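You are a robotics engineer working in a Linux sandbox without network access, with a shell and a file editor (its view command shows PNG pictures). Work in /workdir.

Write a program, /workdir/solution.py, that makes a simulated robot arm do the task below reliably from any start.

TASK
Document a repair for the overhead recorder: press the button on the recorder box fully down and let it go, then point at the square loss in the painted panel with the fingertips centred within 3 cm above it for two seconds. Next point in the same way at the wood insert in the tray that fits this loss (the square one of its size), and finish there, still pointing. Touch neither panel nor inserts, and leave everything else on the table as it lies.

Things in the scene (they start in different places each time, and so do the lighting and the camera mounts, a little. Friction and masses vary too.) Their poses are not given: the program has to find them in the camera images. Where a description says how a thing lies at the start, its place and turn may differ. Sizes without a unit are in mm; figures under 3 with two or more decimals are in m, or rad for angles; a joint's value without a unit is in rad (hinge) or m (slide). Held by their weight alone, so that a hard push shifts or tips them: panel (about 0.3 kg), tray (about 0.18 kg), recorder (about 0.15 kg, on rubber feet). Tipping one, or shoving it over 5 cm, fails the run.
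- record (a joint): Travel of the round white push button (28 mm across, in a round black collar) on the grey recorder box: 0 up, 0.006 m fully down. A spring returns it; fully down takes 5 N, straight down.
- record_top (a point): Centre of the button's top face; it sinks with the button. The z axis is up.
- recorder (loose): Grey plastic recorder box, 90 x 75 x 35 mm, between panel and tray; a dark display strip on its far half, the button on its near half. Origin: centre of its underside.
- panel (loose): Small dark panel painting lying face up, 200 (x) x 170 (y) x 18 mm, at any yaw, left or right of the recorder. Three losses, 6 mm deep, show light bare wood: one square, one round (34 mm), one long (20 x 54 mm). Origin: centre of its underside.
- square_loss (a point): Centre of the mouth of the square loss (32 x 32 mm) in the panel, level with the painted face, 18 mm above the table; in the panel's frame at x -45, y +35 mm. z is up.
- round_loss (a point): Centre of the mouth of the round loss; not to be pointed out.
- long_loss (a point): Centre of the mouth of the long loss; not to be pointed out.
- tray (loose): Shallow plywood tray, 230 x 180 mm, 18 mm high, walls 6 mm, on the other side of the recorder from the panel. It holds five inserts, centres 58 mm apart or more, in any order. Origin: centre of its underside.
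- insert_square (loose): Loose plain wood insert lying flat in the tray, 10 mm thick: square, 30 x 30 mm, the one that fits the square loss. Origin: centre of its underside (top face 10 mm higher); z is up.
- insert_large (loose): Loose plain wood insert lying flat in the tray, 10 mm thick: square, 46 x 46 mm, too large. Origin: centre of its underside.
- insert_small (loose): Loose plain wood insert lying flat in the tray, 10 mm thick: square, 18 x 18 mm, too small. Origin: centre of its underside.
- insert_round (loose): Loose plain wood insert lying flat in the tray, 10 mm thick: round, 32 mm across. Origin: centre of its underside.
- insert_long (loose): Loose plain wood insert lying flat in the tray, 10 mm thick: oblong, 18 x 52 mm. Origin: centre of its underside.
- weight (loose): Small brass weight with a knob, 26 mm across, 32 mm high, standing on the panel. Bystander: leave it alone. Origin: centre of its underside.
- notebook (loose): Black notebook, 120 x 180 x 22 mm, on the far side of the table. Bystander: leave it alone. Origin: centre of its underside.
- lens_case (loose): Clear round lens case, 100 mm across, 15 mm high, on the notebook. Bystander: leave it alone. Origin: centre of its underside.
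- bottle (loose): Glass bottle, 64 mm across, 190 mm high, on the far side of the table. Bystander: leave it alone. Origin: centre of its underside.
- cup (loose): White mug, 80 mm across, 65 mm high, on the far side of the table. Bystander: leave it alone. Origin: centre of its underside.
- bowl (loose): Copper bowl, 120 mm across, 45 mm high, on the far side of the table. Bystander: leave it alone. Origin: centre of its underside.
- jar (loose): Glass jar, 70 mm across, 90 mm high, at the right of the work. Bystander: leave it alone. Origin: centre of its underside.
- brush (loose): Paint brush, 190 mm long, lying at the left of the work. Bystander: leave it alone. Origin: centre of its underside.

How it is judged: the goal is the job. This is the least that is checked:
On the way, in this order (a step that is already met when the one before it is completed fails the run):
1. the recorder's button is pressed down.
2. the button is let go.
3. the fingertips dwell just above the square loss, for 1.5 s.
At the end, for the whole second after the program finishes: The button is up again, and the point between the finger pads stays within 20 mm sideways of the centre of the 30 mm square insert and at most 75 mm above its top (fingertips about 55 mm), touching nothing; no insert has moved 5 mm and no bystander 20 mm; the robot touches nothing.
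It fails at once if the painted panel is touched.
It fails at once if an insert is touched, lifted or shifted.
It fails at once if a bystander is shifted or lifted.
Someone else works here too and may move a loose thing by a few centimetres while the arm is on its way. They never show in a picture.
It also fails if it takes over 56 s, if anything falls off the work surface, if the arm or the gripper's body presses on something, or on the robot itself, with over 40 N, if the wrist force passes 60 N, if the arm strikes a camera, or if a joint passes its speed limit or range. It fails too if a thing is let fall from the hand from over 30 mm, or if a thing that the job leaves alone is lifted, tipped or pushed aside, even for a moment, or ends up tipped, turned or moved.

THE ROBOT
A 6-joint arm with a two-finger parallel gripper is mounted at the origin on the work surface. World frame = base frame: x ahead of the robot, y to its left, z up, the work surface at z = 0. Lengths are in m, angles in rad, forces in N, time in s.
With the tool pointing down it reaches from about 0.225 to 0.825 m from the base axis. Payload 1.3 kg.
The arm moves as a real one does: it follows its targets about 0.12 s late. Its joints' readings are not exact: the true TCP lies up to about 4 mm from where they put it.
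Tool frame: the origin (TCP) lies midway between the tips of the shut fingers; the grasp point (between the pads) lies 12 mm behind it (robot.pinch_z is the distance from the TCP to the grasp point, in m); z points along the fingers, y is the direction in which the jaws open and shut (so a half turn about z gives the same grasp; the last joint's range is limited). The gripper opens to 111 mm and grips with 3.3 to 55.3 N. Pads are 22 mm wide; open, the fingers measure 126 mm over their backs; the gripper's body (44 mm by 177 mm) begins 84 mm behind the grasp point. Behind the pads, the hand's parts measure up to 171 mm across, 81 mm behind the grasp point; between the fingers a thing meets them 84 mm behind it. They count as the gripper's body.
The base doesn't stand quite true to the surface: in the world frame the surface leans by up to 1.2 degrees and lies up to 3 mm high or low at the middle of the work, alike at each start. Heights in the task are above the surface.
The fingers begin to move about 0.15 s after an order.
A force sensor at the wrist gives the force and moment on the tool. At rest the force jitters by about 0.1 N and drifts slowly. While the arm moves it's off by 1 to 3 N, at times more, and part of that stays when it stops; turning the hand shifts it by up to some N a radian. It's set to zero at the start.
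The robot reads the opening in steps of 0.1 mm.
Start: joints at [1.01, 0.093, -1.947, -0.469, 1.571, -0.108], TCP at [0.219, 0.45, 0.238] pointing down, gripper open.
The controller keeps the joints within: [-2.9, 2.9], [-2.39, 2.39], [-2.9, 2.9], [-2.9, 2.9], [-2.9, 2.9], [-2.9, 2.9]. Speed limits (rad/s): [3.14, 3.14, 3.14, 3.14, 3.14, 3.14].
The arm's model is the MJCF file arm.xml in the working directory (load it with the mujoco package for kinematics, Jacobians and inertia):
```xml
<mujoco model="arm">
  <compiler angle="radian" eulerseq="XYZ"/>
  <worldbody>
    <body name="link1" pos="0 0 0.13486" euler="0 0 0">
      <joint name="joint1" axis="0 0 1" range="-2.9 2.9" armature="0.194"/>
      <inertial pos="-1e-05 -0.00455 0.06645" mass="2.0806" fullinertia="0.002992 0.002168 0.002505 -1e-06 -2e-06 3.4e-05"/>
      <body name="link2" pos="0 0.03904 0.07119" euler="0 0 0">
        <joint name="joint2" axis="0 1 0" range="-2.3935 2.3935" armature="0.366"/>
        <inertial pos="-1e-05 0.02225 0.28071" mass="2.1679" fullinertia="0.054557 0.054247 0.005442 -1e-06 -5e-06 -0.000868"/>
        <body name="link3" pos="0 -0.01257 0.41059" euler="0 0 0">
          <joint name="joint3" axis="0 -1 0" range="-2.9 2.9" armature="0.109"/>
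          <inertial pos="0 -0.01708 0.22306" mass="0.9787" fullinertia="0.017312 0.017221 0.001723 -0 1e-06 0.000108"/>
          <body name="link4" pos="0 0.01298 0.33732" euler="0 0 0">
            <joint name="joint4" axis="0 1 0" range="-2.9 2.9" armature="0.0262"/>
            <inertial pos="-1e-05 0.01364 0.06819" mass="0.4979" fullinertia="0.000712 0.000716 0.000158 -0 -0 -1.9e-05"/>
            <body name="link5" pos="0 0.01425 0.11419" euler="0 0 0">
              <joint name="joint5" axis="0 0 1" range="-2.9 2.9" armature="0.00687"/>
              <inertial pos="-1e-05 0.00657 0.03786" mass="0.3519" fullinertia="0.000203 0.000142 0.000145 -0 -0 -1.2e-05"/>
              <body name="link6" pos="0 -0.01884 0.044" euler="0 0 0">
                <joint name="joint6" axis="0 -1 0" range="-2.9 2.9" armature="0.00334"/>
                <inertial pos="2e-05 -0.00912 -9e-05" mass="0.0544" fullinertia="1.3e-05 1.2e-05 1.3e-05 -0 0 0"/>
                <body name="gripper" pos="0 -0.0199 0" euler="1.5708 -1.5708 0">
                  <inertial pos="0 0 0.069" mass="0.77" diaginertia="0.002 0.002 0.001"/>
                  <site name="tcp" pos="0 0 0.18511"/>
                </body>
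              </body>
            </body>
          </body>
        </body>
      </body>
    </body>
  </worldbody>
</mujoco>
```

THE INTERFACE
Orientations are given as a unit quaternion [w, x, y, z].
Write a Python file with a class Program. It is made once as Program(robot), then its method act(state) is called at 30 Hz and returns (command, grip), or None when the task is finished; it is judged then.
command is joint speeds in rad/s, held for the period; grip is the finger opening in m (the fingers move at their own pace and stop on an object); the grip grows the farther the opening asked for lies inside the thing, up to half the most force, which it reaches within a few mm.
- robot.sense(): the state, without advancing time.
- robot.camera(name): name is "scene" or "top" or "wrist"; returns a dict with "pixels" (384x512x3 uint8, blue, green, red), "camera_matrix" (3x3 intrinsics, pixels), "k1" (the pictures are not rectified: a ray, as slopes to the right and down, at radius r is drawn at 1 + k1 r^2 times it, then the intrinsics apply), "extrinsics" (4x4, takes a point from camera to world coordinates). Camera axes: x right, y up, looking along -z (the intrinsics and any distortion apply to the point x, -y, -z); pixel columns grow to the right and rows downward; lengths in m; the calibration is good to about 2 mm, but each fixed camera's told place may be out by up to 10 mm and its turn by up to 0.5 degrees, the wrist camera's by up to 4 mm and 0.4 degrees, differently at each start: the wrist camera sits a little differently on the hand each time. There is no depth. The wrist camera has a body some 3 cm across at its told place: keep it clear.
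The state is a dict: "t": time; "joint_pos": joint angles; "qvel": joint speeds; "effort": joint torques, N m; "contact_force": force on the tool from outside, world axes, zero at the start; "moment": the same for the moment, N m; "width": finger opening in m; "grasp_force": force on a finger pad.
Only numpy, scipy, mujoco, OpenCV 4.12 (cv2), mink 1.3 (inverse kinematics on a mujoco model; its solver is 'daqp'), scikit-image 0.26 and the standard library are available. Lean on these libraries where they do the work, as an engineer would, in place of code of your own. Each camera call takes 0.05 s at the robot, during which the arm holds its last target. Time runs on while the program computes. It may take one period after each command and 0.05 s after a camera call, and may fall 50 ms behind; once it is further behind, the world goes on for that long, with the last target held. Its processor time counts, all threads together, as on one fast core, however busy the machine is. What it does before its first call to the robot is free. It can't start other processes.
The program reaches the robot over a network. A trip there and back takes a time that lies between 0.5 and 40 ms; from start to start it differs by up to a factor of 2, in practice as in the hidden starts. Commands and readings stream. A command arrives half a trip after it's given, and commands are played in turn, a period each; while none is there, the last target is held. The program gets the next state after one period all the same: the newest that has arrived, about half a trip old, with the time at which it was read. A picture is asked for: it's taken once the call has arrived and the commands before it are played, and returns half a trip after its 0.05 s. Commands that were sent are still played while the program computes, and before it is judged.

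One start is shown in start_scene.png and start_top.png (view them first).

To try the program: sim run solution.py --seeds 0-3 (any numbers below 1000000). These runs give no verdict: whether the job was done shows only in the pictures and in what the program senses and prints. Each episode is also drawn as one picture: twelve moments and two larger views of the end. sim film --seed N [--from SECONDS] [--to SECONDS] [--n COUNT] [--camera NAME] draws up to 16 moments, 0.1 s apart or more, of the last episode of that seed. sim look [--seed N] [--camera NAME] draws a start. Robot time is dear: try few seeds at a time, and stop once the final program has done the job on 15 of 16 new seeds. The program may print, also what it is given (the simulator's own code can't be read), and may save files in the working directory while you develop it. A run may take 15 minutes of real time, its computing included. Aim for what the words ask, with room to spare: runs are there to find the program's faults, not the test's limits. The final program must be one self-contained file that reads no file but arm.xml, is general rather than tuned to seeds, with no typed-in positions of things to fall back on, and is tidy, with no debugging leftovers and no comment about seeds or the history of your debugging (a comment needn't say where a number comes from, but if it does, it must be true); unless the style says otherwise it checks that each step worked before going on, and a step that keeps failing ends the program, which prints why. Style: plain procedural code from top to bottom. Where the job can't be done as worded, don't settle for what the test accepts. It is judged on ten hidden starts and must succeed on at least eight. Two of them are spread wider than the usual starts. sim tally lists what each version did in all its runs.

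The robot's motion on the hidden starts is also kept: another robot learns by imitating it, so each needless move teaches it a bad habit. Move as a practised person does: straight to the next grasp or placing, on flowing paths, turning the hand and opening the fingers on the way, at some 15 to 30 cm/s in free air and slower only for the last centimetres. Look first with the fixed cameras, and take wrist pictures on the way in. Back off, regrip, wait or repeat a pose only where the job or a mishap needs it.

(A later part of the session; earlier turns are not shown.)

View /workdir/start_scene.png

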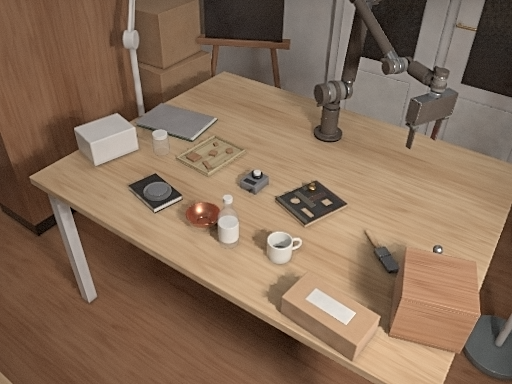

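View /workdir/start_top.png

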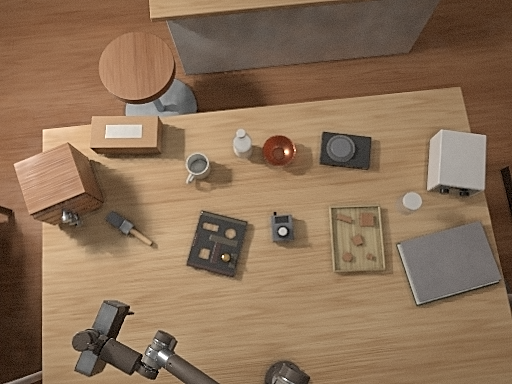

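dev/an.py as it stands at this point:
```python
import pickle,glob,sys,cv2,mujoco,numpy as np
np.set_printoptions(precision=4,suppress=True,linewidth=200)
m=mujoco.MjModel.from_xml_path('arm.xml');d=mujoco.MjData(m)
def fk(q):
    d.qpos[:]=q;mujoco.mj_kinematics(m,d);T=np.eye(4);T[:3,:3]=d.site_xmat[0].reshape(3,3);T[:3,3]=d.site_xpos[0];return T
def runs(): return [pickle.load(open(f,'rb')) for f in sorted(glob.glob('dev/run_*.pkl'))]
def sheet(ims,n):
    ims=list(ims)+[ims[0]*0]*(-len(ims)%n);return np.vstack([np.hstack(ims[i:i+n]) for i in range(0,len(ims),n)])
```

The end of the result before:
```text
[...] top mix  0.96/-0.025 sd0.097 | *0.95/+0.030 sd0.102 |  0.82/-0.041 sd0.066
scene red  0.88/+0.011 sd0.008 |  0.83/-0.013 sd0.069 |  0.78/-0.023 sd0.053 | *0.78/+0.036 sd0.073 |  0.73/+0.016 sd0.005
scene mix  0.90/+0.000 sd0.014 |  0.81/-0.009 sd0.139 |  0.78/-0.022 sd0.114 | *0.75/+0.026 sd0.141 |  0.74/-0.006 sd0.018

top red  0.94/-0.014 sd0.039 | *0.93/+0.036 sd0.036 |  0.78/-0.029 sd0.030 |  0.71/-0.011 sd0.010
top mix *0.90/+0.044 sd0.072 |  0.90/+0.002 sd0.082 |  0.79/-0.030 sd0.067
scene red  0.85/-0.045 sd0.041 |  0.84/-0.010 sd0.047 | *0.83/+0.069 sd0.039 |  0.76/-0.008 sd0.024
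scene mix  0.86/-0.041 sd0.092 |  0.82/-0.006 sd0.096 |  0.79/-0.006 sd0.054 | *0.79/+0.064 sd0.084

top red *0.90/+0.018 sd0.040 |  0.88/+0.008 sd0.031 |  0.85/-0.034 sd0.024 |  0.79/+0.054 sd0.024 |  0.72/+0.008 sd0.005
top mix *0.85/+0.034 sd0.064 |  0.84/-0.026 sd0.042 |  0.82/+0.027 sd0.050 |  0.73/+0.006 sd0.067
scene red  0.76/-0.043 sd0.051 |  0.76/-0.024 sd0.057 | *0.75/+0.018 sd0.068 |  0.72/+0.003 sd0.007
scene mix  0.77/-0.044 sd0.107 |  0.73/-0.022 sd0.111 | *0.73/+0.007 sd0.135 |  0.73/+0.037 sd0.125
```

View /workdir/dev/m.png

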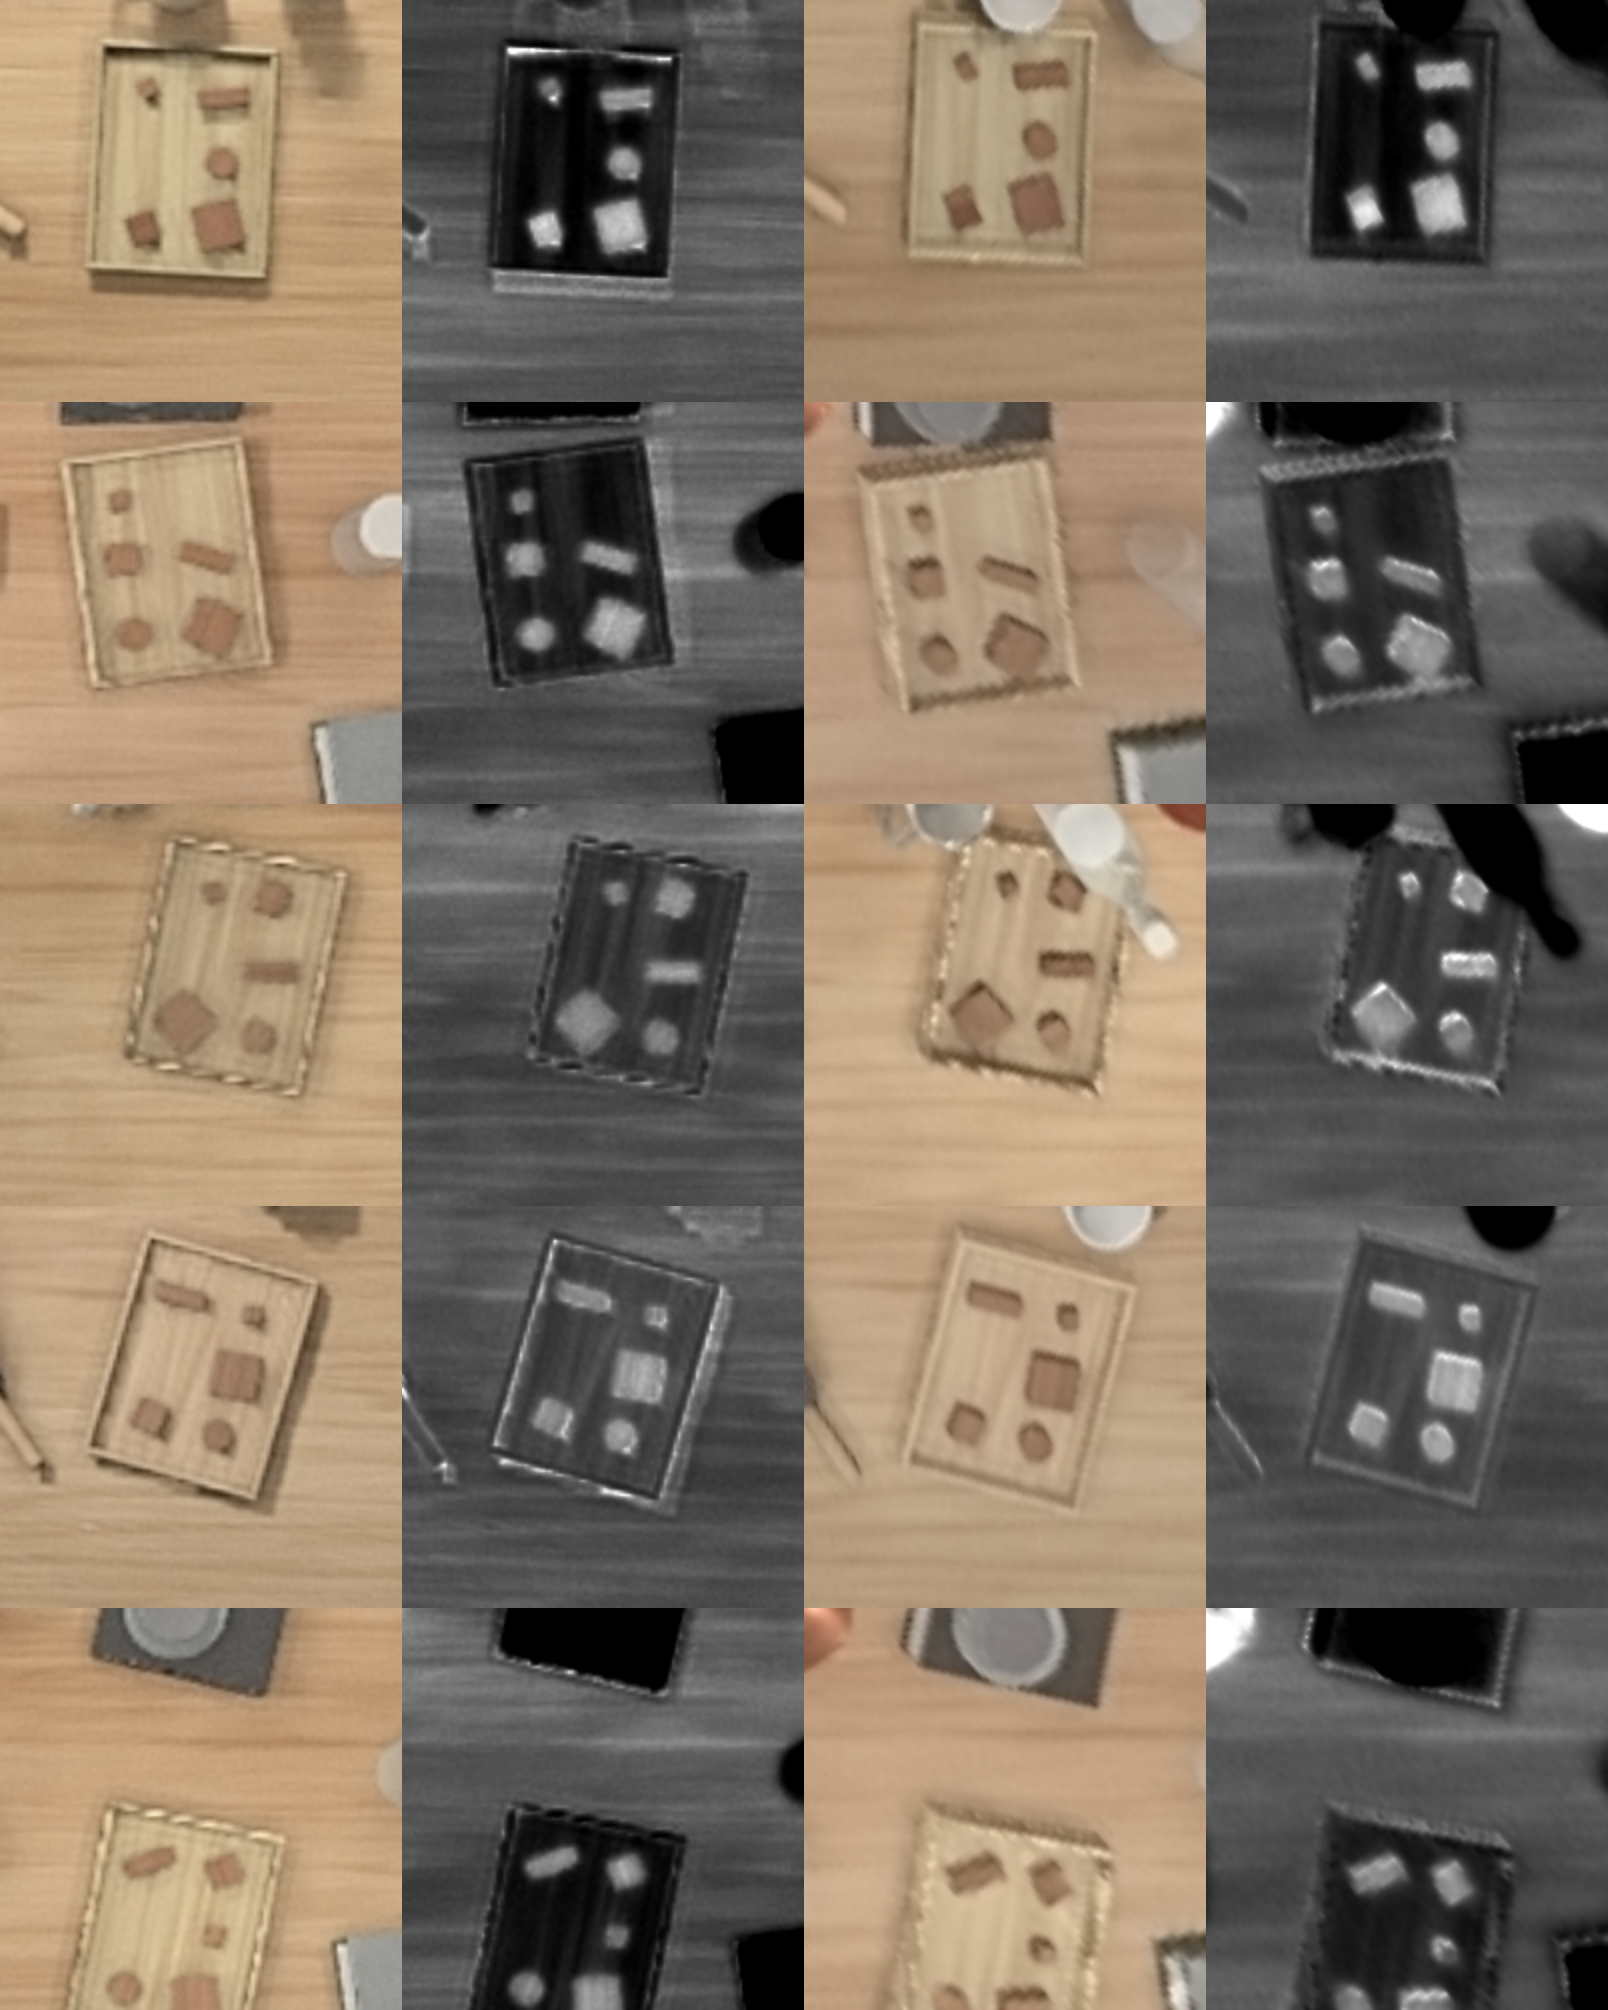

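```bash
cd /workdir; cat > solution.py <<'E'
"""Press the recorder's button, point at the square loss, then point at the insert that fits it.

The fixed cameras give rough places. Wrist pictures taken on the way in refine them and follow
a thing that has been moved. Shapes are found by correlation in pictures redrawn as plan views.
Functions that move the arm are generators: they yield a command and are sent the next state.
"""
from types import SimpleNamespace

import cv2
import mink
import mujoco
import numpy as np

DT = 1 / 30
UP = np.array([0.0, 0.0, 1.0])
START_JOINTS = np.array([1.01, 0.093, -1.947, -0.469, 1.571, -0.108])  # the controller's first target
ATTEMPTS = 3

# Motion, in m, s and N.
CRUISE = 0.28
ACCELERATION = 0.7
BRAKING_DISTANCE = 0.10
MAX_JOINT_SPEED = 2.0
ARCH = 0.15                # height of a path's inner control points above its ends
LOOKS = (0.17, 0.075)      # path left when the wrist pictures are taken
LAST_BUTTON_LOOK = 0.025
CAMERA_PAUSE = 0.05
HOVER = 0.015
DWELL = 2.2
PRESS_SPEED = 0.025
PRESS_FORCE = 8.0
KNOCK_FORCE = 20.0

# Sizes in m: one figure is a diameter, two are the sides of a rectangle.
BUTTON, BUTTON_HEIGHT, BUTTON_TRAVEL = (0.028,), 0.055, 0.006
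PANEL, PANEL_HEIGHT, LOSS_DEPTH = (0.200, 0.170), 0.018, 0.006
SQUARE_LOSS, ROUND_LOSS, LONG_LOSS = (0.032, 0.032), (0.034,), (0.020, 0.054)
LOSS_PLACES = {SQUARE_LOSS: (-0.045, 0.035), ROUND_LOSS: (0.045, -0.035), LONG_LOSS: (0.050, 0.040)}
SQUARE_INSERT, ROUND_INSERT = (0.030, 0.030), (0.032,)
OTHER_INSERTS = [(0.046, 0.046), (0.018, 0.018), (0.018, 0.052)]
INSERT_HEIGHT, INSERT_THICKNESS = 0.015, 0.010
BOTTLE_CAP_HEIGHT = 0.18

# The part of the table that is searched: what the arm reaches ahead of itself.
REACH_CENTRE, REACH_HALF = np.array([0.525, 0.0, 0.0]), (0.33, 0.60)


class Failure(Exception):
    """A step could not be done; the message says why."""


# ---------------------------------------------------------------- pictures

def project(picture, points):
    """Pixel (column, row) at which each world point is drawn."""
    pose, k = picture["extrinsics"], picture["camera_matrix"]
    local = (points - pose[:3, 3]) @ pose[:3, :3]
    x, y = local[..., 0] / -local[..., 2], local[..., 1] / local[..., 2]
    stretch = 1 + picture["k1"] * (x * x + y * y)
    return np.stack([k[0, 0] * x * stretch + k[0, 2], k[1, 1] * y * stretch + k[1, 2]], -1)


def grid(half, step):
    axes = [np.arange(-round(h / step), round(h / step) + 1) * step for h in half]
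    return np.meshgrid(*axes, indexing="ij")


def plan_view(picture, centre, half, step):
    """Redraw a picture on a level plane: log colours, which cells were seen, and the cells' places."""
    x, y = grid(half, step)
    points = np.stack([x, y, np.zeros_like(x)], -1) + centre
    pixels = project(picture, points).astype(np.float32)
    colour = cv2.remap(picture["pixels"].astype(np.float32), pixels, None, cv2.INTER_LINEAR)
    clear = picture.get("clear", np.ones(picture["pixels"].shape[:2], np.float32))
    seen = cv2.remap(clear, pixels, None, cv2.INTER_LINEAR) > 0.99
    return np.log(colour + 8), seen.astype(np.float32), points


def whiteness(colour):
    return colour[..., 0]


def lightness(colour):
    return colour.mean(-1)


def redness(colour):
    return colour[..., 2] - colour[..., 1]


def outline_distance(x, y, size, yaw=0.0):
    """Distance from a shape's outline, negative inside."""
    if len(size) == 1:
        return np.hypot(x, y) - size[0] / 2
    c, s = np.cos(yaw), np.sin(yaw)
    return np.maximum(abs(c * x + s * y) - size[0] / 2, abs(c * y - s * x) - size[1] / 2)


def correlate(image, kernel):
    return cv2.filter2D(image, -1, kernel.astype(np.float32), borderType=cv2.BORDER_CONSTANT)


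def peak(score):
    return np.unravel_index(score.argmax(), score.shape)


def shape_scores(image, seen, sizes, window, step, blur):
    """For each shape, its normalised correlation with the seen cells round each place, at the best yaw.

    Also returns the share of each place's round window that was seen.
    """
    x, y = grid((window, window), step)
    disc = np.hypot(x, y) <= window
    image = (image - image.mean()) * seen
    count = correlate(seen, disc) + 1e-3
    mean = correlate(image, disc) / count
    variance = np.maximum(correlate(image * image, disc) / count - mean ** 2, 3e-4)
    share = count / disc.sum()
    scores = []
    for size in sizes:
        period = 1 if len(size) == 1 else 90 if size[0] == size[1] else 180
        best = np.zeros_like(image)
        for yaw in np.radians(np.arange(0, period, 10)):
            shape = np.clip(0.5 - outline_distance(x, y, size, yaw) / blur, 0, 1) * disc
            shape_mean = correlate(seen, shape) / count
            shape_variance = np.maximum(correlate(seen, shape * shape) / count - shape_mean ** 2, 0.08)
            covariance = correlate(image, shape) / count - mean * shape_mean
            best = np.maximum(best, covariance / np.sqrt(variance * shape_variance))
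        scores.append(best * (share > 0.3))
    return scores, share


# ---------------------------------------------------------------- fixed cameras

def find_button(top):
    """The button is the white disc in a black collar."""
    colour, _, points = plan_view(top, REACH_CENTRE + BUTTON_HEIGHT * UP, REACH_HALF, 0.003)
    distance = outline_distance(*grid((0.021, 0.021), 0.003), BUTTON)
    disc, collar = distance < -0.002, (distance > 0.002) & (distance < 0.007)
    contrast = cv2.filter2D(whiteness(colour), -1, disc / disc.sum() - collar / collar.sum())
    if contrast.max() < 0.8:
        raise Failure("the recorder's button is not in the top picture")
    return points[peak(contrast)]


def find_square_loss(top):
    """The panel is the dark rectangle with three light losses; its pose gives the square one."""
    colour, _, points = plan_view(top, REACH_CENTRE + PANEL_HEIGHT * UP, REACH_HALF, 0.005)
    image = lightness(colour)
    x, y = grid((0.145, 0.145), 0.005)
    best_contrast, best_place = 0.0, None
    for yaw in np.radians(np.arange(0, 360, 7.5)):
        turn = np.array([[np.cos(yaw), -np.sin(yaw)], [np.sin(yaw), np.cos(yaw)]])
        places = {size: turn @ place for size, place in LOSS_PLACES.items()}
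        losses = np.any([outline_distance(x - p[0], y - p[1], size, yaw) < 0 for size, p in places.items()], 0)
        distance = outline_distance(x, y, PANEL, yaw)
        paint, margin = (distance < 0) & ~losses, (distance > 0) & (distance < 0.012)
        kernel = 0.6 * losses / losses.sum() + 0.4 * margin / margin.sum() - paint / paint.sum()
        contrast = cv2.filter2D(image, -1, kernel)
        if contrast.max() > best_contrast:
            best_contrast = contrast.max()
            best_place = points[peak(contrast)] + np.append(places[SQUARE_LOSS], 0)
    if best_contrast < 0.25:
        raise Failure("the panel is not in the top picture")
    return best_place


def find_inserts(top, button, loss):
    """Places of the two inserts of middle size (the square and the round one), the squarer first."""
    side = np.sign(button[1] - loss[1])
    centre = np.array([REACH_CENTRE[0], button[1] + 0.29 * side, INSERT_HEIGHT])
    colour, seen, points = plan_view(top, centre, (REACH_HALF[0], 0.27), 0.002)
    sizes = [SQUARE_INSERT, ROUND_INSERT] + OTHER_INSERTS
    scores, _ = shape_scores(redness(colour), seen, sizes, 0.028, 0.002, 0.008)
    best = np.max(scores, 0)
    peaks = (best == cv2.dilate(best, np.ones((25, 25)))) & (best > 0.7)
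    places = points[peaks]
    fits = np.array([cv2.dilate(score, np.ones((3, 3)))[peaks] for score in scores]).T
    in_group = (np.linalg.norm(places[:, None] - places, axis=-1) < 0.19).sum(1) >= 4
    middle_fit = fits[:, :2].max(1)
    candidates = np.flatnonzero(in_group & (middle_fit > fits[:, 2:].max(1)))
    if not len(candidates):
        raise Failure("the tray's inserts are not in the top picture")
    pair = sorted(candidates, key=lambda i: -middle_fit[i])[:2]
    return [places[i] for i in sorted(pair, key=lambda i: fits[i, 1] - fits[i, 0])]


def find_tall_things(top, scene):
    """Places (x, y) that both fixed cameras see white at the height of the bottle's cap."""
    white = []
    for picture in (top, scene):
        colour, seen, points = plan_view(picture, REACH_CENTRE + BOTTLE_CAP_HEIGHT * UP, REACH_HALF, 0.005)
        blue = whiteness(colour)
        pale = (colour[..., 2] - blue < 0.15) & (blue > np.median(blue[seen > 0]) + 0.3)
        white.append(pale.astype(np.uint8))
    both = white[0] & cv2.dilate(white[1], np.ones((5, 5)))
    return points[both > 0][:, :2]


# ---------------------------------------------------------------- wrist camera

def calibrate_wrist_camera(arm):
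    """Find how the camera sits on the hand from the corner of the open left finger's pad.

    Stores the correction to the camera's told place, and which pixels the shut hand leaves clear.
    """
    picture = arm.robot.camera("wrist")
    state = arm.robot.sense()
    camera = np.linalg.inv(tool_pose(arm, state["joint_pos"])) @ picture["extrinsics"]
    in_hand = dict(picture, extrinsics=camera)
    corner = np.array([0.011, -state["width"] / 2, 0.0])
    expected = project(in_hand, corner)
    left, top = np.round(expected).astype(int) - 22
    patch = cv2.cvtColor(picture["pixels"][top:top + 45, left:left + 45], cv2.COLOR_BGR2GRAY)
    finger = cv2.threshold(patch, 0, 1, cv2.THRESH_BINARY_INV | cv2.THRESH_OTSU)[1]
    finger = cv2.morphologyEx(finger, cv2.MORPH_OPEN, np.ones((3, 3)))
    rows = np.flatnonzero(finger.any(1))
    if len(rows) and 3 < rows[0] < 38:
        found = np.array([left + np.flatnonzero(finger[rows[0]:rows[0] + 6].any(0))[-1] + 0.5, top + rows[0] - 0.5])
        depth = (camera[:3, 3] - corner) @ camera[:3, 2]
        right, down = (found - expected) * depth / picture["camera_matrix"][0, 0]
        arm.camera_shift = np.array([-right, down, 0.0])
    camera[:3, 3] += camera[:3, :3] @ arm.camera_shift
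    arm.camera_offset = camera[:2, 3]

    fingers = np.array([[x, y * width, z] for x in (-0.013, 0.013) for y in (-1, 1)
                        for width, z in ((0.009, 0.001), (0.016, -0.085))])
    arm.clear = np.ones(picture["pixels"].shape[:2], np.float32)
    cv2.fillConvexPoly(arm.clear, cv2.convexHull(np.round(project(in_hand, fingers)).astype(np.int32)), 0)
    arm.clear[int(project(in_hand, np.array([0.022, 0.0, -0.074]))[1]):] = 0


def wrist_picture(arm):
    picture = arm.robot.camera("wrist")
    pose = picture["extrinsics"].copy()
    pose[:3, 3] += pose[:3, :3] @ arm.camera_shift
    return dict(picture, extrinsics=pose, clear=arm.clear)


def make_target(name, places, size, rivals, window, feature, sunk):
    """A thing to go to. `point` is the centre of its top; what the camera sees of it is `sunk` lower."""
    return SimpleNamespace(name=name, point=places[0], spare_places=places[1:], height=places[0][2], size=size,
                           rivals=rivals, window=window, feature=feature, sunk=sunk, rays=[])


def sight(picture, target, radius):
    """Search round the target's place. Returns its sighting or None, and whether a rival lies there."""
    step = 0.0015
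    half = radius + target.window
    colour, seen, points = plan_view(picture, target.point - target.sunk * UP, (half, half), step)
    scores, share = shape_scores(target.feature(colour), seen, [target.size] + target.rivals,
                                 target.window, step, 0.003)
    own = scores[0]
    rival = cv2.dilate(np.max([np.zeros_like(own)] + scores[1:], 0), np.ones((5, 5)))
    distance = np.linalg.norm(points[..., :2] - target.point[:2], axis=-1)
    # A part-hidden shape is harder to tell from a rival, so it gets some leeway where it was seen before.
    known = bool(target.rays) & (distance < 0.008)
    eligible = (distance < radius) & np.where(known, own > rival - 0.05, (own > rival) & (share > 0.6))
    cell = peak(own * eligible + 0.1 * (known & eligible))
    if not eligible[cell] or own[cell] < (0.6 if known[cell] else 0.8):
        rival_there = ((distance < 0.025) & (share > 0.9) & (rival > 0.85)).any()
        return None, rival_there
    around = np.s_[cell[0] - 1:cell[0] + 2, cell[1] - 1:cell[1] + 2]
    weights = (own[around] - own[around].min()) ** 2 + 1e-9
    return SimpleNamespace(point=np.tensordot(weights, points[around]) / weights.sum(), whole=share[cell] > 0.9), False


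def look(arm, target, radius=0.08):
    """Take a wrist picture and update the target's place. Returns whether the target was seen."""
    picture = wrist_picture(arm)
    sighting, rival_there = sight(picture, target, radius)
    if sighting is None:
        if rival_there and not target.rays and target.spare_places:
            target.point = target.spare_places.pop(0)
        return False
    if np.linalg.norm(sighting.point[:2] - target.point[:2]) > 0.010:
        target.rays = []
    if sighting.whole or not target.rays:
        eye = picture["extrinsics"][:3, 3]
        direction = sighting.point - eye
        target.rays.append((eye + target.sunk * UP, direction / np.linalg.norm(direction)))
        target.point = triangulate(target.rays, target.height)
    return True


def triangulate(rays, height):
    """The point nearest to the rays (the later ones count more), drawn weakly to the expected height."""
    rows, values = [0.15 * UP[None]], [[0.15 * height]]
    for age, (eye, direction) in enumerate(reversed(rays)):
        across = (np.eye(3) - np.outer(direction, direction)) / (1 + 0.5 * age)
        rows.append(across)
        values.append(across @ eye)
    point = np.linalg.lstsq(np.vstack(rows), np.concatenate(values), rcond=None)[0]
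    point[2] = np.clip(point[2], height - 0.010, height + 0.010)
    return point


# ---------------------------------------------------------------- motion

def make_arm(robot):
    model = mujoco.MjModel.from_xml_path("arm.xml")
    arm = SimpleNamespace(robot=robot, state=None, speed=0.0, camera_shift=np.zeros(3),
                          commanded=mink.Configuration(model, START_JOINTS), measured=mink.Configuration(model),
                          task=mink.FrameTask("tcp", "site", position_cost=1.0, orientation_cost=0.3))
    start = tool_pose(arm, START_JOINTS)
    arm.pose = np.append(start[:3, 3], np.arctan2(start[1, 0], start[0, 0]))  # commanded x, y, z, yaw
    return arm


def tool_pose(arm, joints):
    arm.measured.update(joints)
    return arm.measured.get_transform_frame_to_world("tcp", "site").as_matrix()


def tip(arm):
    return tool_pose(arm, arm.state["joint_pos"])[:3, 3]


def step_to(arm, pose):
    """One period: move the shut, downward hand to the pose (x, y, z, yaw)."""
    c, s = np.cos(pose[3]), np.sin(pose[3])
    rotation = mink.SO3.from_matrix(np.array([[c, s, 0], [s, -c, 0], [0, 0, -1]]))
    arm.task.set_target(mink.SE3.from_rotation_and_translation(rotation, pose[:3]))
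    before = arm.commanded.q.copy()
    for _ in range(2):
        arm.commanded.integrate_inplace(mink.solve_ik(arm.commanded, [arm.task], DT, "daqp", damping=1e-6), DT)
    speeds = (arm.commanded.q - before) / DT
    speeds /= max(1.0, abs(speeds).max() / MAX_JOINT_SPEED)
    arm.commanded.update(before + speeds * DT)
    arm.pose = pose
    arm.state = yield speeds, 0.0
    if np.linalg.norm(arm.state["contact_force"]) > KNOCK_FORCE:
        raise Failure("the hand met something it should not have")


def step_up(arm, speed):
    arm.speed = abs(speed)
    yield from step_to(arm, arm.pose + [0, 0, speed * DT, 0])


def hold(arm, until):
    arm.speed = 0.0
    while arm.state["t"] < until:
        yield from step_to(arm, arm.pose)


def pose_at(arm, point):
    """The hand's pose at a point: facing away from the base, or turned just enough to clear the bottle."""
    turns = np.radians(sorted(range(-70, 71, 5), key=abs))
    yaws = np.arctan2(point[1], point[0]) + turns[:, None]
    dx, dy = (arm.tall_things - point[:2]).T
    x, y = np.cos(yaws) * dx + np.sin(yaws) * dy, np.sin(yaws) * dx - np.cos(yaws) * dy
    from_camera = np.hypot(x - arm.camera_offset[0], y - arm.camera_offset[1]) - 0.02
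    from_body = outline_distance(x, y, (0.044, 0.177)) - 0.015
    gaps = np.minimum(from_camera, from_body).min(1, initial=0.02)
    return np.append(point, yaws[np.argmax(gaps - 0.005 * abs(turns)), 0])


def split_curve(controls, u):
    """Control points of what is left of a cubic Bezier curve after the parameter u."""
    points, rest = controls, [controls[-1]]
    while len(points) > 1:
        points = (1 - u) * points[:-1] + u * points[1:]
        rest.insert(0, points[-1])
    return np.array(rest)


def curve_lengths(controls):
    """Parameters along a cubic Bezier curve, and the distance along it at each."""
    u = np.linspace(0, 1, 80)
    points = np.stack([(1 - u) ** 3, 3 * u * (1 - u) ** 2, 3 * u * u * (1 - u), u ** 3], 1) @ controls[:, :3]
    return u, np.append(0, np.cumsum(np.linalg.norm(np.diff(points, axis=0), axis=1)))


def fly_to(arm, target, above, looks, end_speed=0.005):
    """Fly in one arch to a point above the target, steering by wrist pictures taken on the way."""
    goal = pose_at(arm, target.point + above * UP)
    arch = min(ARCH, np.linalg.norm(goal[:2] - arm.pose[:2]))
    rise, drop = max(0.0, goal[2] + arch - arm.pose[2]), arch
    controls = np.array([arm.pose, arm.pose + [0, 0, rise, 0], goal + [0, 0, drop, 0], goal])
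    looks, looked = list(looks), False
    while True:
        parameters, lengths = curve_lengths(controls)
        left = lengths[-1]
        limit = max(end_speed, CRUISE * min(1.0, left / BRAKING_DISTANCE) ** (2 / 3))
        arm.speed = min(limit, arm.speed + min(ACCELERATION, 8 * (CRUISE - arm.speed)) * DT)
        # The target stands still during a picture: the steps before and after it make up for that.
        looking = bool(looks) and left - arm.speed * DT < looks[0]
        stride = arm.speed * (DT + (looking + looked) * CAMERA_PAUSE / 2)
        controls = split_curve(controls, np.interp(stride, lengths, parameters))
        yield from step_to(arm, controls[0])
        if stride >= left:
            return
        looked = looking
        if looking:
            looks.pop(0)
            look(arm, target)
            change = pose_at(arm, target.point + above * UP) - controls[3]
            controls[2:] += change
            controls[2, 2] = max(controls[2, 2], controls[3, 2] + min(ARCH, np.linalg.norm(change[:2])))
            if not target.rays and not looks and left > 0.04:
                looks.append(0.04)


# ---------------------------------------------------------------- the job's steps

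def look_again(arm, target):
    """After a mishap: rise until the hand hides nothing and search more widely."""
    spot = SimpleNamespace(point=np.append(arm.pose[:2], target.point[2]))
    arm.speed = 0.0
    yield from fly_to(arm, spot, 0.12, [])
    yield from hold(arm, arm.state["t"] + 0.2)
    target.rays = []
    look(arm, target, radius=0.14)


def push_down(arm, button):
    """Push until the button stands on its stop. Returns whether it gave way like a button first."""
    rest = []
    heights, forces = [], []
    lowest = button.point[2] - BUTTON_TRAVEL - 0.012
    while arm.pose[2] > lowest:
        if len(rest) < 6:
            rest.append(arm.state["contact_force"][2])
        heights.append(tip(arm)[2])
        forces.append(arm.state["contact_force"][2] - np.median(rest))
        if forces[-1] > PRESS_FORCE:
            yield from hold(arm, arm.state["t"] + 0.2)
            touched = min(z for z, force in zip(heights, forces) if force < 2.0)
            return touched - tip(arm)[2] > BUTTON_TRAVEL / 3
        yield from step_up(arm, -np.interp(forces[-1], [1.0, 4.0], [PRESS_SPEED, 0.008]))
    return False


def let_go(arm):
    """Rise off the button; the next flight carries on from this speed."""
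    pushing, clear_height = arm.state["contact_force"][2], tip(arm)[2] + BUTTON_TRAVEL
    deadline = arm.state["t"] + 1.0
    while tip(arm)[2] < clear_height or arm.state["contact_force"][2] > pushing - 3.0:
        if arm.state["t"] > deadline:
            raise Failure("the hand did not come free of the button")
        yield from step_up(arm, min(0.10, arm.speed + ACCELERATION * DT))


def press(arm, button):
    for _ in range(ATTEMPTS):
        yield from fly_to(arm, button, 0.006, LOOKS + (LAST_BUTTON_LOOK,), PRESS_SPEED)
        if button.rays and (yield from push_down(arm, button)):
            yield from let_go(arm)
            return
        print("the button was missed: looking again")
        yield from look_again(arm, button)
    raise Failure("the button could not be pressed")


def is_pointing(arm, target):
    """Whether the target is still seen where the fingertips hover."""
    seen = look(arm, target, radius=0.02)
    return seen and np.linalg.norm(tip(arm) - target.point - HOVER * UP) < 0.007


def point_at(arm, target, meanwhile=None):
    """Hover over the target for the dwell time. Returns what `meanwhile`, called during the dwell, returns."""
    for _ in range(ATTEMPTS):
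        yield from fly_to(arm, target, HOVER, LOOKS)
        yield from hold(arm, arm.state["t"] + 0.2)
        end = arm.state["t"] + DWELL
        if target.rays and is_pointing(arm, target):
            result = meanwhile() if meanwhile else None
            yield from hold(arm, end - 0.1)
            if is_pointing(arm, target):
                return result
        print(f"the {target.name} is not under the fingertips: looking again")
        yield from look_again(arm, target)
    raise Failure(f"the {target.name} could not be pointed at")


def averaged_top_picture(robot):
    pictures = [robot.camera("top") for _ in range(3)]
    return dict(pictures[0], pixels=np.mean([picture["pixels"] for picture in pictures], 0))


def job(robot):
    arm = make_arm(robot)
    arm.state = yield

    top, scene = robot.camera("top"), robot.camera("scene")
    calibrate_wrist_camera(arm)
    arm.tall_things = find_tall_things(top, scene)
    button = make_target("button", [find_button(top)], BUTTON, [], 0.020, whiteness, 0.002)
    loss = make_target("square loss", [find_square_loss(top)], SQUARE_LOSS, [ROUND_LOSS], 0.028,
                       lightness, LOSS_DEPTH / 2)

    yield from press(arm, button)

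    inserts = yield from point_at(arm, loss, lambda: find_inserts(averaged_top_picture(robot), button.point, loss.point))

    insert = make_target("square insert", inserts, SQUARE_INSERT, [ROUND_INSERT], 0.028,
                         redness, INSERT_THICKNESS / 2)
    yield from point_at(arm, insert)


class Program:
    def __init__(self, robot):
        cv2.setNumThreads(1)
        self.steps = job(robot)
        next(self.steps)

    def act(self, state):
        try:
            return self.steps.send(state)
        except StopIteration:
            print("done: button pressed, square loss and square insert pointed out")
        except Failure as failure:
            print(f"stopped: {failure}")
        return None
E
cat > dev/a4.py <<'E'
import sys;sys.path.insert(0,'.')
from an import *
import solution as S,time
from types import SimpleNamespace as N
cv2.setNumThreads(1)
tiles=[]
for R in runs()[:3]:
    pics=R['pics'];top,scene=pics[0][2],pics[1][2];cur=[pics[2][2]]
    rob=N(camera=lambda n:cur[0],sense=lambda:R['states'][1])
    arm=S.make_arm(rob);S.calibrate_wrist_camera(arm);print('shift',arm.camera_shift)
    t=time.time();b=S.find_button(top);l=S.find_square_loss(top);tt=S.find_tall_things(top,scene);t1=time.time();ins=S.find_inserts(top,b,l);print(b,l,ins,t1-t,time.time()-t1,tt.mean(0),tt.std(0),len(tt))
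    T=[S.make_target("button",[b],S.BUTTON,[],.02,S.whiteness,.002),S.make_target("loss",[l],S.SQUARE_LOSS,[S.ROUND_LOSS],.028,S.lightness,.003),S.make_target("ins",ins,S.SQUARE_INSERT,[S.ROUND_INSERT],.028,S.redness,.005)]
    for k,(n,i,c) in enumerate(pics[3:]):
        cur[0]=c;tg=T[0 if k<5 else 1 if k<11 else 2]
        s,r=S.sight(S.wrist_picture(arm),tg,.08)
        t=time.time();ok=S.look(arm,tg);print(k,tg.name,c['extrinsics'][:3,3],ok,r,s and (s.point,s.whole),tg.point,len(tg.rays),'%.3f'%(time.time()-t))
    im=c['pixels'].copy();im[...,1]+=(arm.clear==0).astype(np.uint8)*40;tiles.append(im)
cv2.imwrite('dev/m.png',sheet(tiles,3))
E
python dev/a4.py
```

View /workdir/dev/m.png

```text
shift [-0.0019  0.0016  0.    ]
[ 0.57  -0.051  0.055] [0.6092 0.1362 0.018 ] [array([ 0.573, -0.251,  0.015]), array([ 0.499, -0.263,  0.015])] 0.10037493705749512 0.6813449859619141 [ 0.7025 -0.3537] [0.055  0.3235] 284
0 button [0.4614 0.2293 0.3769] False False None [ 0.57  -0.051  0.055] 0 0.007
1 button [0.5464 0.1096 0.3511] True False (array([ 0.565 , -0.0498,  0.053 ]), np.True_) [ 0.565  -0.0498  0.055 ] 1 0.008
2 button [0.6072 0.021  0.3209] True False (array([ 0.5647, -0.0515,  0.053 ]), np.True_) [ 0.5647 -0.0516  0.0534] 2 0.008
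3 button [ 0.6375 -0.022   0.2859] True False (array([ 0.5643, -0.0525,  0.0514]), np.False_) [ 0.5647 -0.0516  0.0534] 2 0.008
4 button [ 0.6491 -0.0376  0.2556] True False (array([ 0.5643, -0.0529,  0.0514]), np.False_) [ 0.5647 -0.0516  0.0534] 2 0.008
5 loss [ 0.6498 -0.0374  0.2179] False False None [0.6092 0.1362 0.018 ] 0 0.040
6 loss [ 0.6524 -0.0087  0.2795] False False None [0.6092 0.1362 0.018 ] 0 0.038
7 loss [0.6615 0.0555 0.3089] False False None [0.6092 0.1362 0.018 ] 0 0.040
8 loss [0.6703 0.122  0.3067] True False (array([0.6028, 0.1303, 0.015 ]), np.True_) [0.6028 0.1303 0.018 ] 1 0.042
9 loss [0.6773 0.1598 0.2649] True False (array([0.6031, 0.1302, 0.015 ]), np.True_) [0.603  0.1302 0.0179] 2 0.039
10 loss [0.6787 0.1708 0.2213] True False (array([0.6027, 0.1286, 0.0149]), np.False_) [0.603  0.1302 0.0179] 2 0.040
11 ins [0.6457 0.0121 0.3337] False False None [ 0.573 -0.251  0.015] 0 0.040
12 ins [ 0.6212 -0.0988  0.3338] True False (array([ 0.5719, -0.2513,  0.01  ]), np.True_) [ 0.5719 -0.2513  0.015 ] 1 0.041
13 ins [ 0.607  -0.1551  0.3301] True False (array([ 0.5712, -0.2525,  0.01  ]), np.True_) [ 0.5712 -0.2529  0.013 ] 2 0.041
14 ins [ 0.5921 -0.2189  0.3055] True False (array([ 0.5705, -0.2543,  0.008 ]), np.True_) [ 0.5705 -0.2543  0.0104] 3 0.041
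15 ins [ 0.5811 -0.2644  0.2659] True False (array([ 0.5696, -0.2539,  0.0054]), np.True_) [ 0.5701 -0.254   0.0114] 4 0.041
16 ins [ 0.5757 -0.2834  0.2173] True False (array([ 0.5695, -0.2536,  0.0064]), np.True_) [ 0.5699 -0.2538  0.0122] 5 0.041
shift [0.0015 0.0012 0.    ]
[ 0.66  -0.06   0.055] [ 0.5844 -0.3355  0.018 ] [array([0.501, 0.276, 0.015]), array([0.567, 0.198, 0.015])] 0.09556984901428223 0.7298967838287354 [ 0.6495 -0.5524] [0.0622 0.13  ] 221
0 button [0.5311 0.2001 0.3715] False False None [ 0.66  -0.06   0.055] 0 0.008
1 button [0.6243 0.0909 0.3491] True False (array([ 0.6739, -0.0738,  0.053 ]), np.True_) [ 0.6739 -0.0738  0.055 ] 1 0.009
2 button [0.6928 0.0101 0.3194] True False (array([ 0.6742, -0.0752,  0.053 ]), np.True_) [ 0.6741 -0.0756  0.0531] 2 0.009
3 button [ 0.728  -0.0323  0.2866] True False (array([ 0.6738, -0.0765,  0.0511]), np.True_) [ 0.6739 -0.0762  0.0528] 3 0.008
4 button [ 0.7405 -0.0463  0.2564] True False (array([ 0.6739, -0.0768,  0.0508]), np.False_) [ 0.6739 -0.0762  0.0528] 3 0.008
5 loss [ 0.7416 -0.0482  0.2162] False False None [ 0.5844 -0.3355  0.018 ] 0 0.044
6 loss [ 0.709  -0.1724  0.3042] True False (array([ 0.599 , -0.3552,  0.015 ]), np.False_) [ 0.599  -0.3552  0.018 ] 1 0.042
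7 loss [ 0.6932 -0.2359  0.3132] True False (array([ 0.599 , -0.3538,  0.015 ]), np.True_) [ 0.5997 -0.3533  0.0201] 2 0.042
8 loss [ 0.6782 -0.2965  0.3071] True False (array([ 0.5991, -0.3551,  0.0171]), np.True_) [ 0.5983 -0.3555  0.0166] 3 0.042
9 loss [ 0.6673 -0.3439  0.2699] True False (array([ 0.5969, -0.3575,  0.0136]), np.True_) [ 0.5966 -0.3571  0.0134] 4 0.040
10 loss [ 0.665  -0.355   0.2222] True False (array([ 0.594 , -0.357 ,  0.0104]), np.False_) [ 0.5966 -0.3571  0.0134] 4 0.040
11 ins [ 0.6556 -0.0729  0.3377] False False None [0.501 0.276 0.015] 0 0.042
12 ins [0.6487 0.0406 0.3336] True False (array([0.5121, 0.2621, 0.01  ]), np.False_) [0.5121 0.2621 0.015 ] 1 0.044
13 ins [0.6436 0.1066 0.3258] True False (array([0.5112, 0.2648, 0.01  ]), np.True_) [0.51   0.266  0.0115] 2 0.045
14 ins [0.6389 0.1701 0.3005] True False (array([0.5098, 0.2651, 0.0065]), np.True_) [0.5109 0.2645 0.0138] 3 0.045
15 ins [0.6357 0.2172 0.2626] True False (array([0.5108, 0.2636, 0.0088]), np.True_) [0.5116 0.2635 0.0154] 4 0.046
16 ins [0.6327 0.2424 0.2179] True False (array([0.5137, 0.2636, 0.0104]), np.False_) [0.5116 0.2635 0.0154] 4 0.046
shift [-0.0014  0.0015  0.    ]
[0.516 0.027 0.055] [0.5465 0.2622 0.018 ] [array([ 0.583, -0.189,  0.015]), array([ 0.505, -0.245,  0.015])] 0.1124730110168457 0.7279164791107178 [ 0.7034 -0.2845] [0.0357 0.3639] 154
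0 button [0.4031 0.3121 0.3836] False False None [0.516 0.027 0.055] 0 0.008
1 button [0.4886 0.1954 0.357 ] True False (array([0.5084, 0.0244, 0.053 ]), np.True_) [0.5084 0.0244 0.055 ] 1 0.009
2 button [0.552  0.1055 0.3229] True False (array([0.5084, 0.0244, 0.053 ]), np.True_) [0.5084 0.0243 0.0549] 2 0.009
3 button [0.5821 0.0642 0.2853] True False (array([0.5084, 0.0243, 0.0529]), np.False_) [0.5084 0.0243 0.0549] 2 0.008
4 button [0.5941 0.0517 0.2538] True False (array([0.5084, 0.0247, 0.0529]), np.False_) [0.5084 0.0243 0.0549] 2 0.008
5 loss [0.5953 0.0517 0.219 ] False False None [0.5465 0.2622 0.018 ] 0 0.041
6 loss [0.5993 0.1181 0.298 ] False False None [0.5465 0.2622 0.018 ] 0 0.044
7 loss [0.6035 0.185  0.3183] False True None [0.5465 0.2622 0.018 ] 0 0.041
8 loss [0.6068 0.2529 0.3036] True False (array([0.5369, 0.2604, 0.015 ]), np.True_) [0.5369 0.2604 0.018 ] 1 0.045
9 loss [0.6068 0.2972 0.2628] True False (array([0.537 , 0.2603, 0.015 ]), np.True_) [0.537  0.2603 0.0181] 2 0.047
10 loss [0.6082 0.3109 0.2209] True False (array([0.5366, 0.26  , 0.0151]), np.False_) [0.537  0.2603 0.0181] 2 0.045
11 ins [0.6339 0.1181 0.335 ] False False None [ 0.583 -0.189  0.015] 0 0.043
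12 ins [0.6435 0.0045 0.3362] True False (array([ 0.5759, -0.1903,  0.01  ]), np.True_) [ 0.5759 -0.1903  0.015 ] 1 0.042
13 ins [ 0.6499 -0.0613  0.3234] True False (array([ 0.5758, -0.1924,  0.01  ]), np.True_) [ 0.5751 -0.1931  0.0121] 2 0.042
14 ins [ 0.6577 -0.1255  0.3004] True False (array([ 0.5751, -0.1933,  0.0071]), np.True_) [ 0.5752 -0.1931  0.0124] 3 0.044
15 ins [ 0.6622 -0.1743  0.2633] True False (array([ 0.5758, -0.1915,  0.0074]), np.False_) [ 0.5752 -0.1931  0.0124] 3 0.041
16 ins [ 0.6639 -0.1952  0.2181] True False (array([ 0.5755, -0.191 ,  0.0074]), np.False_) [ 0.5752 -0.1931  0.0124] 3 0.043
```

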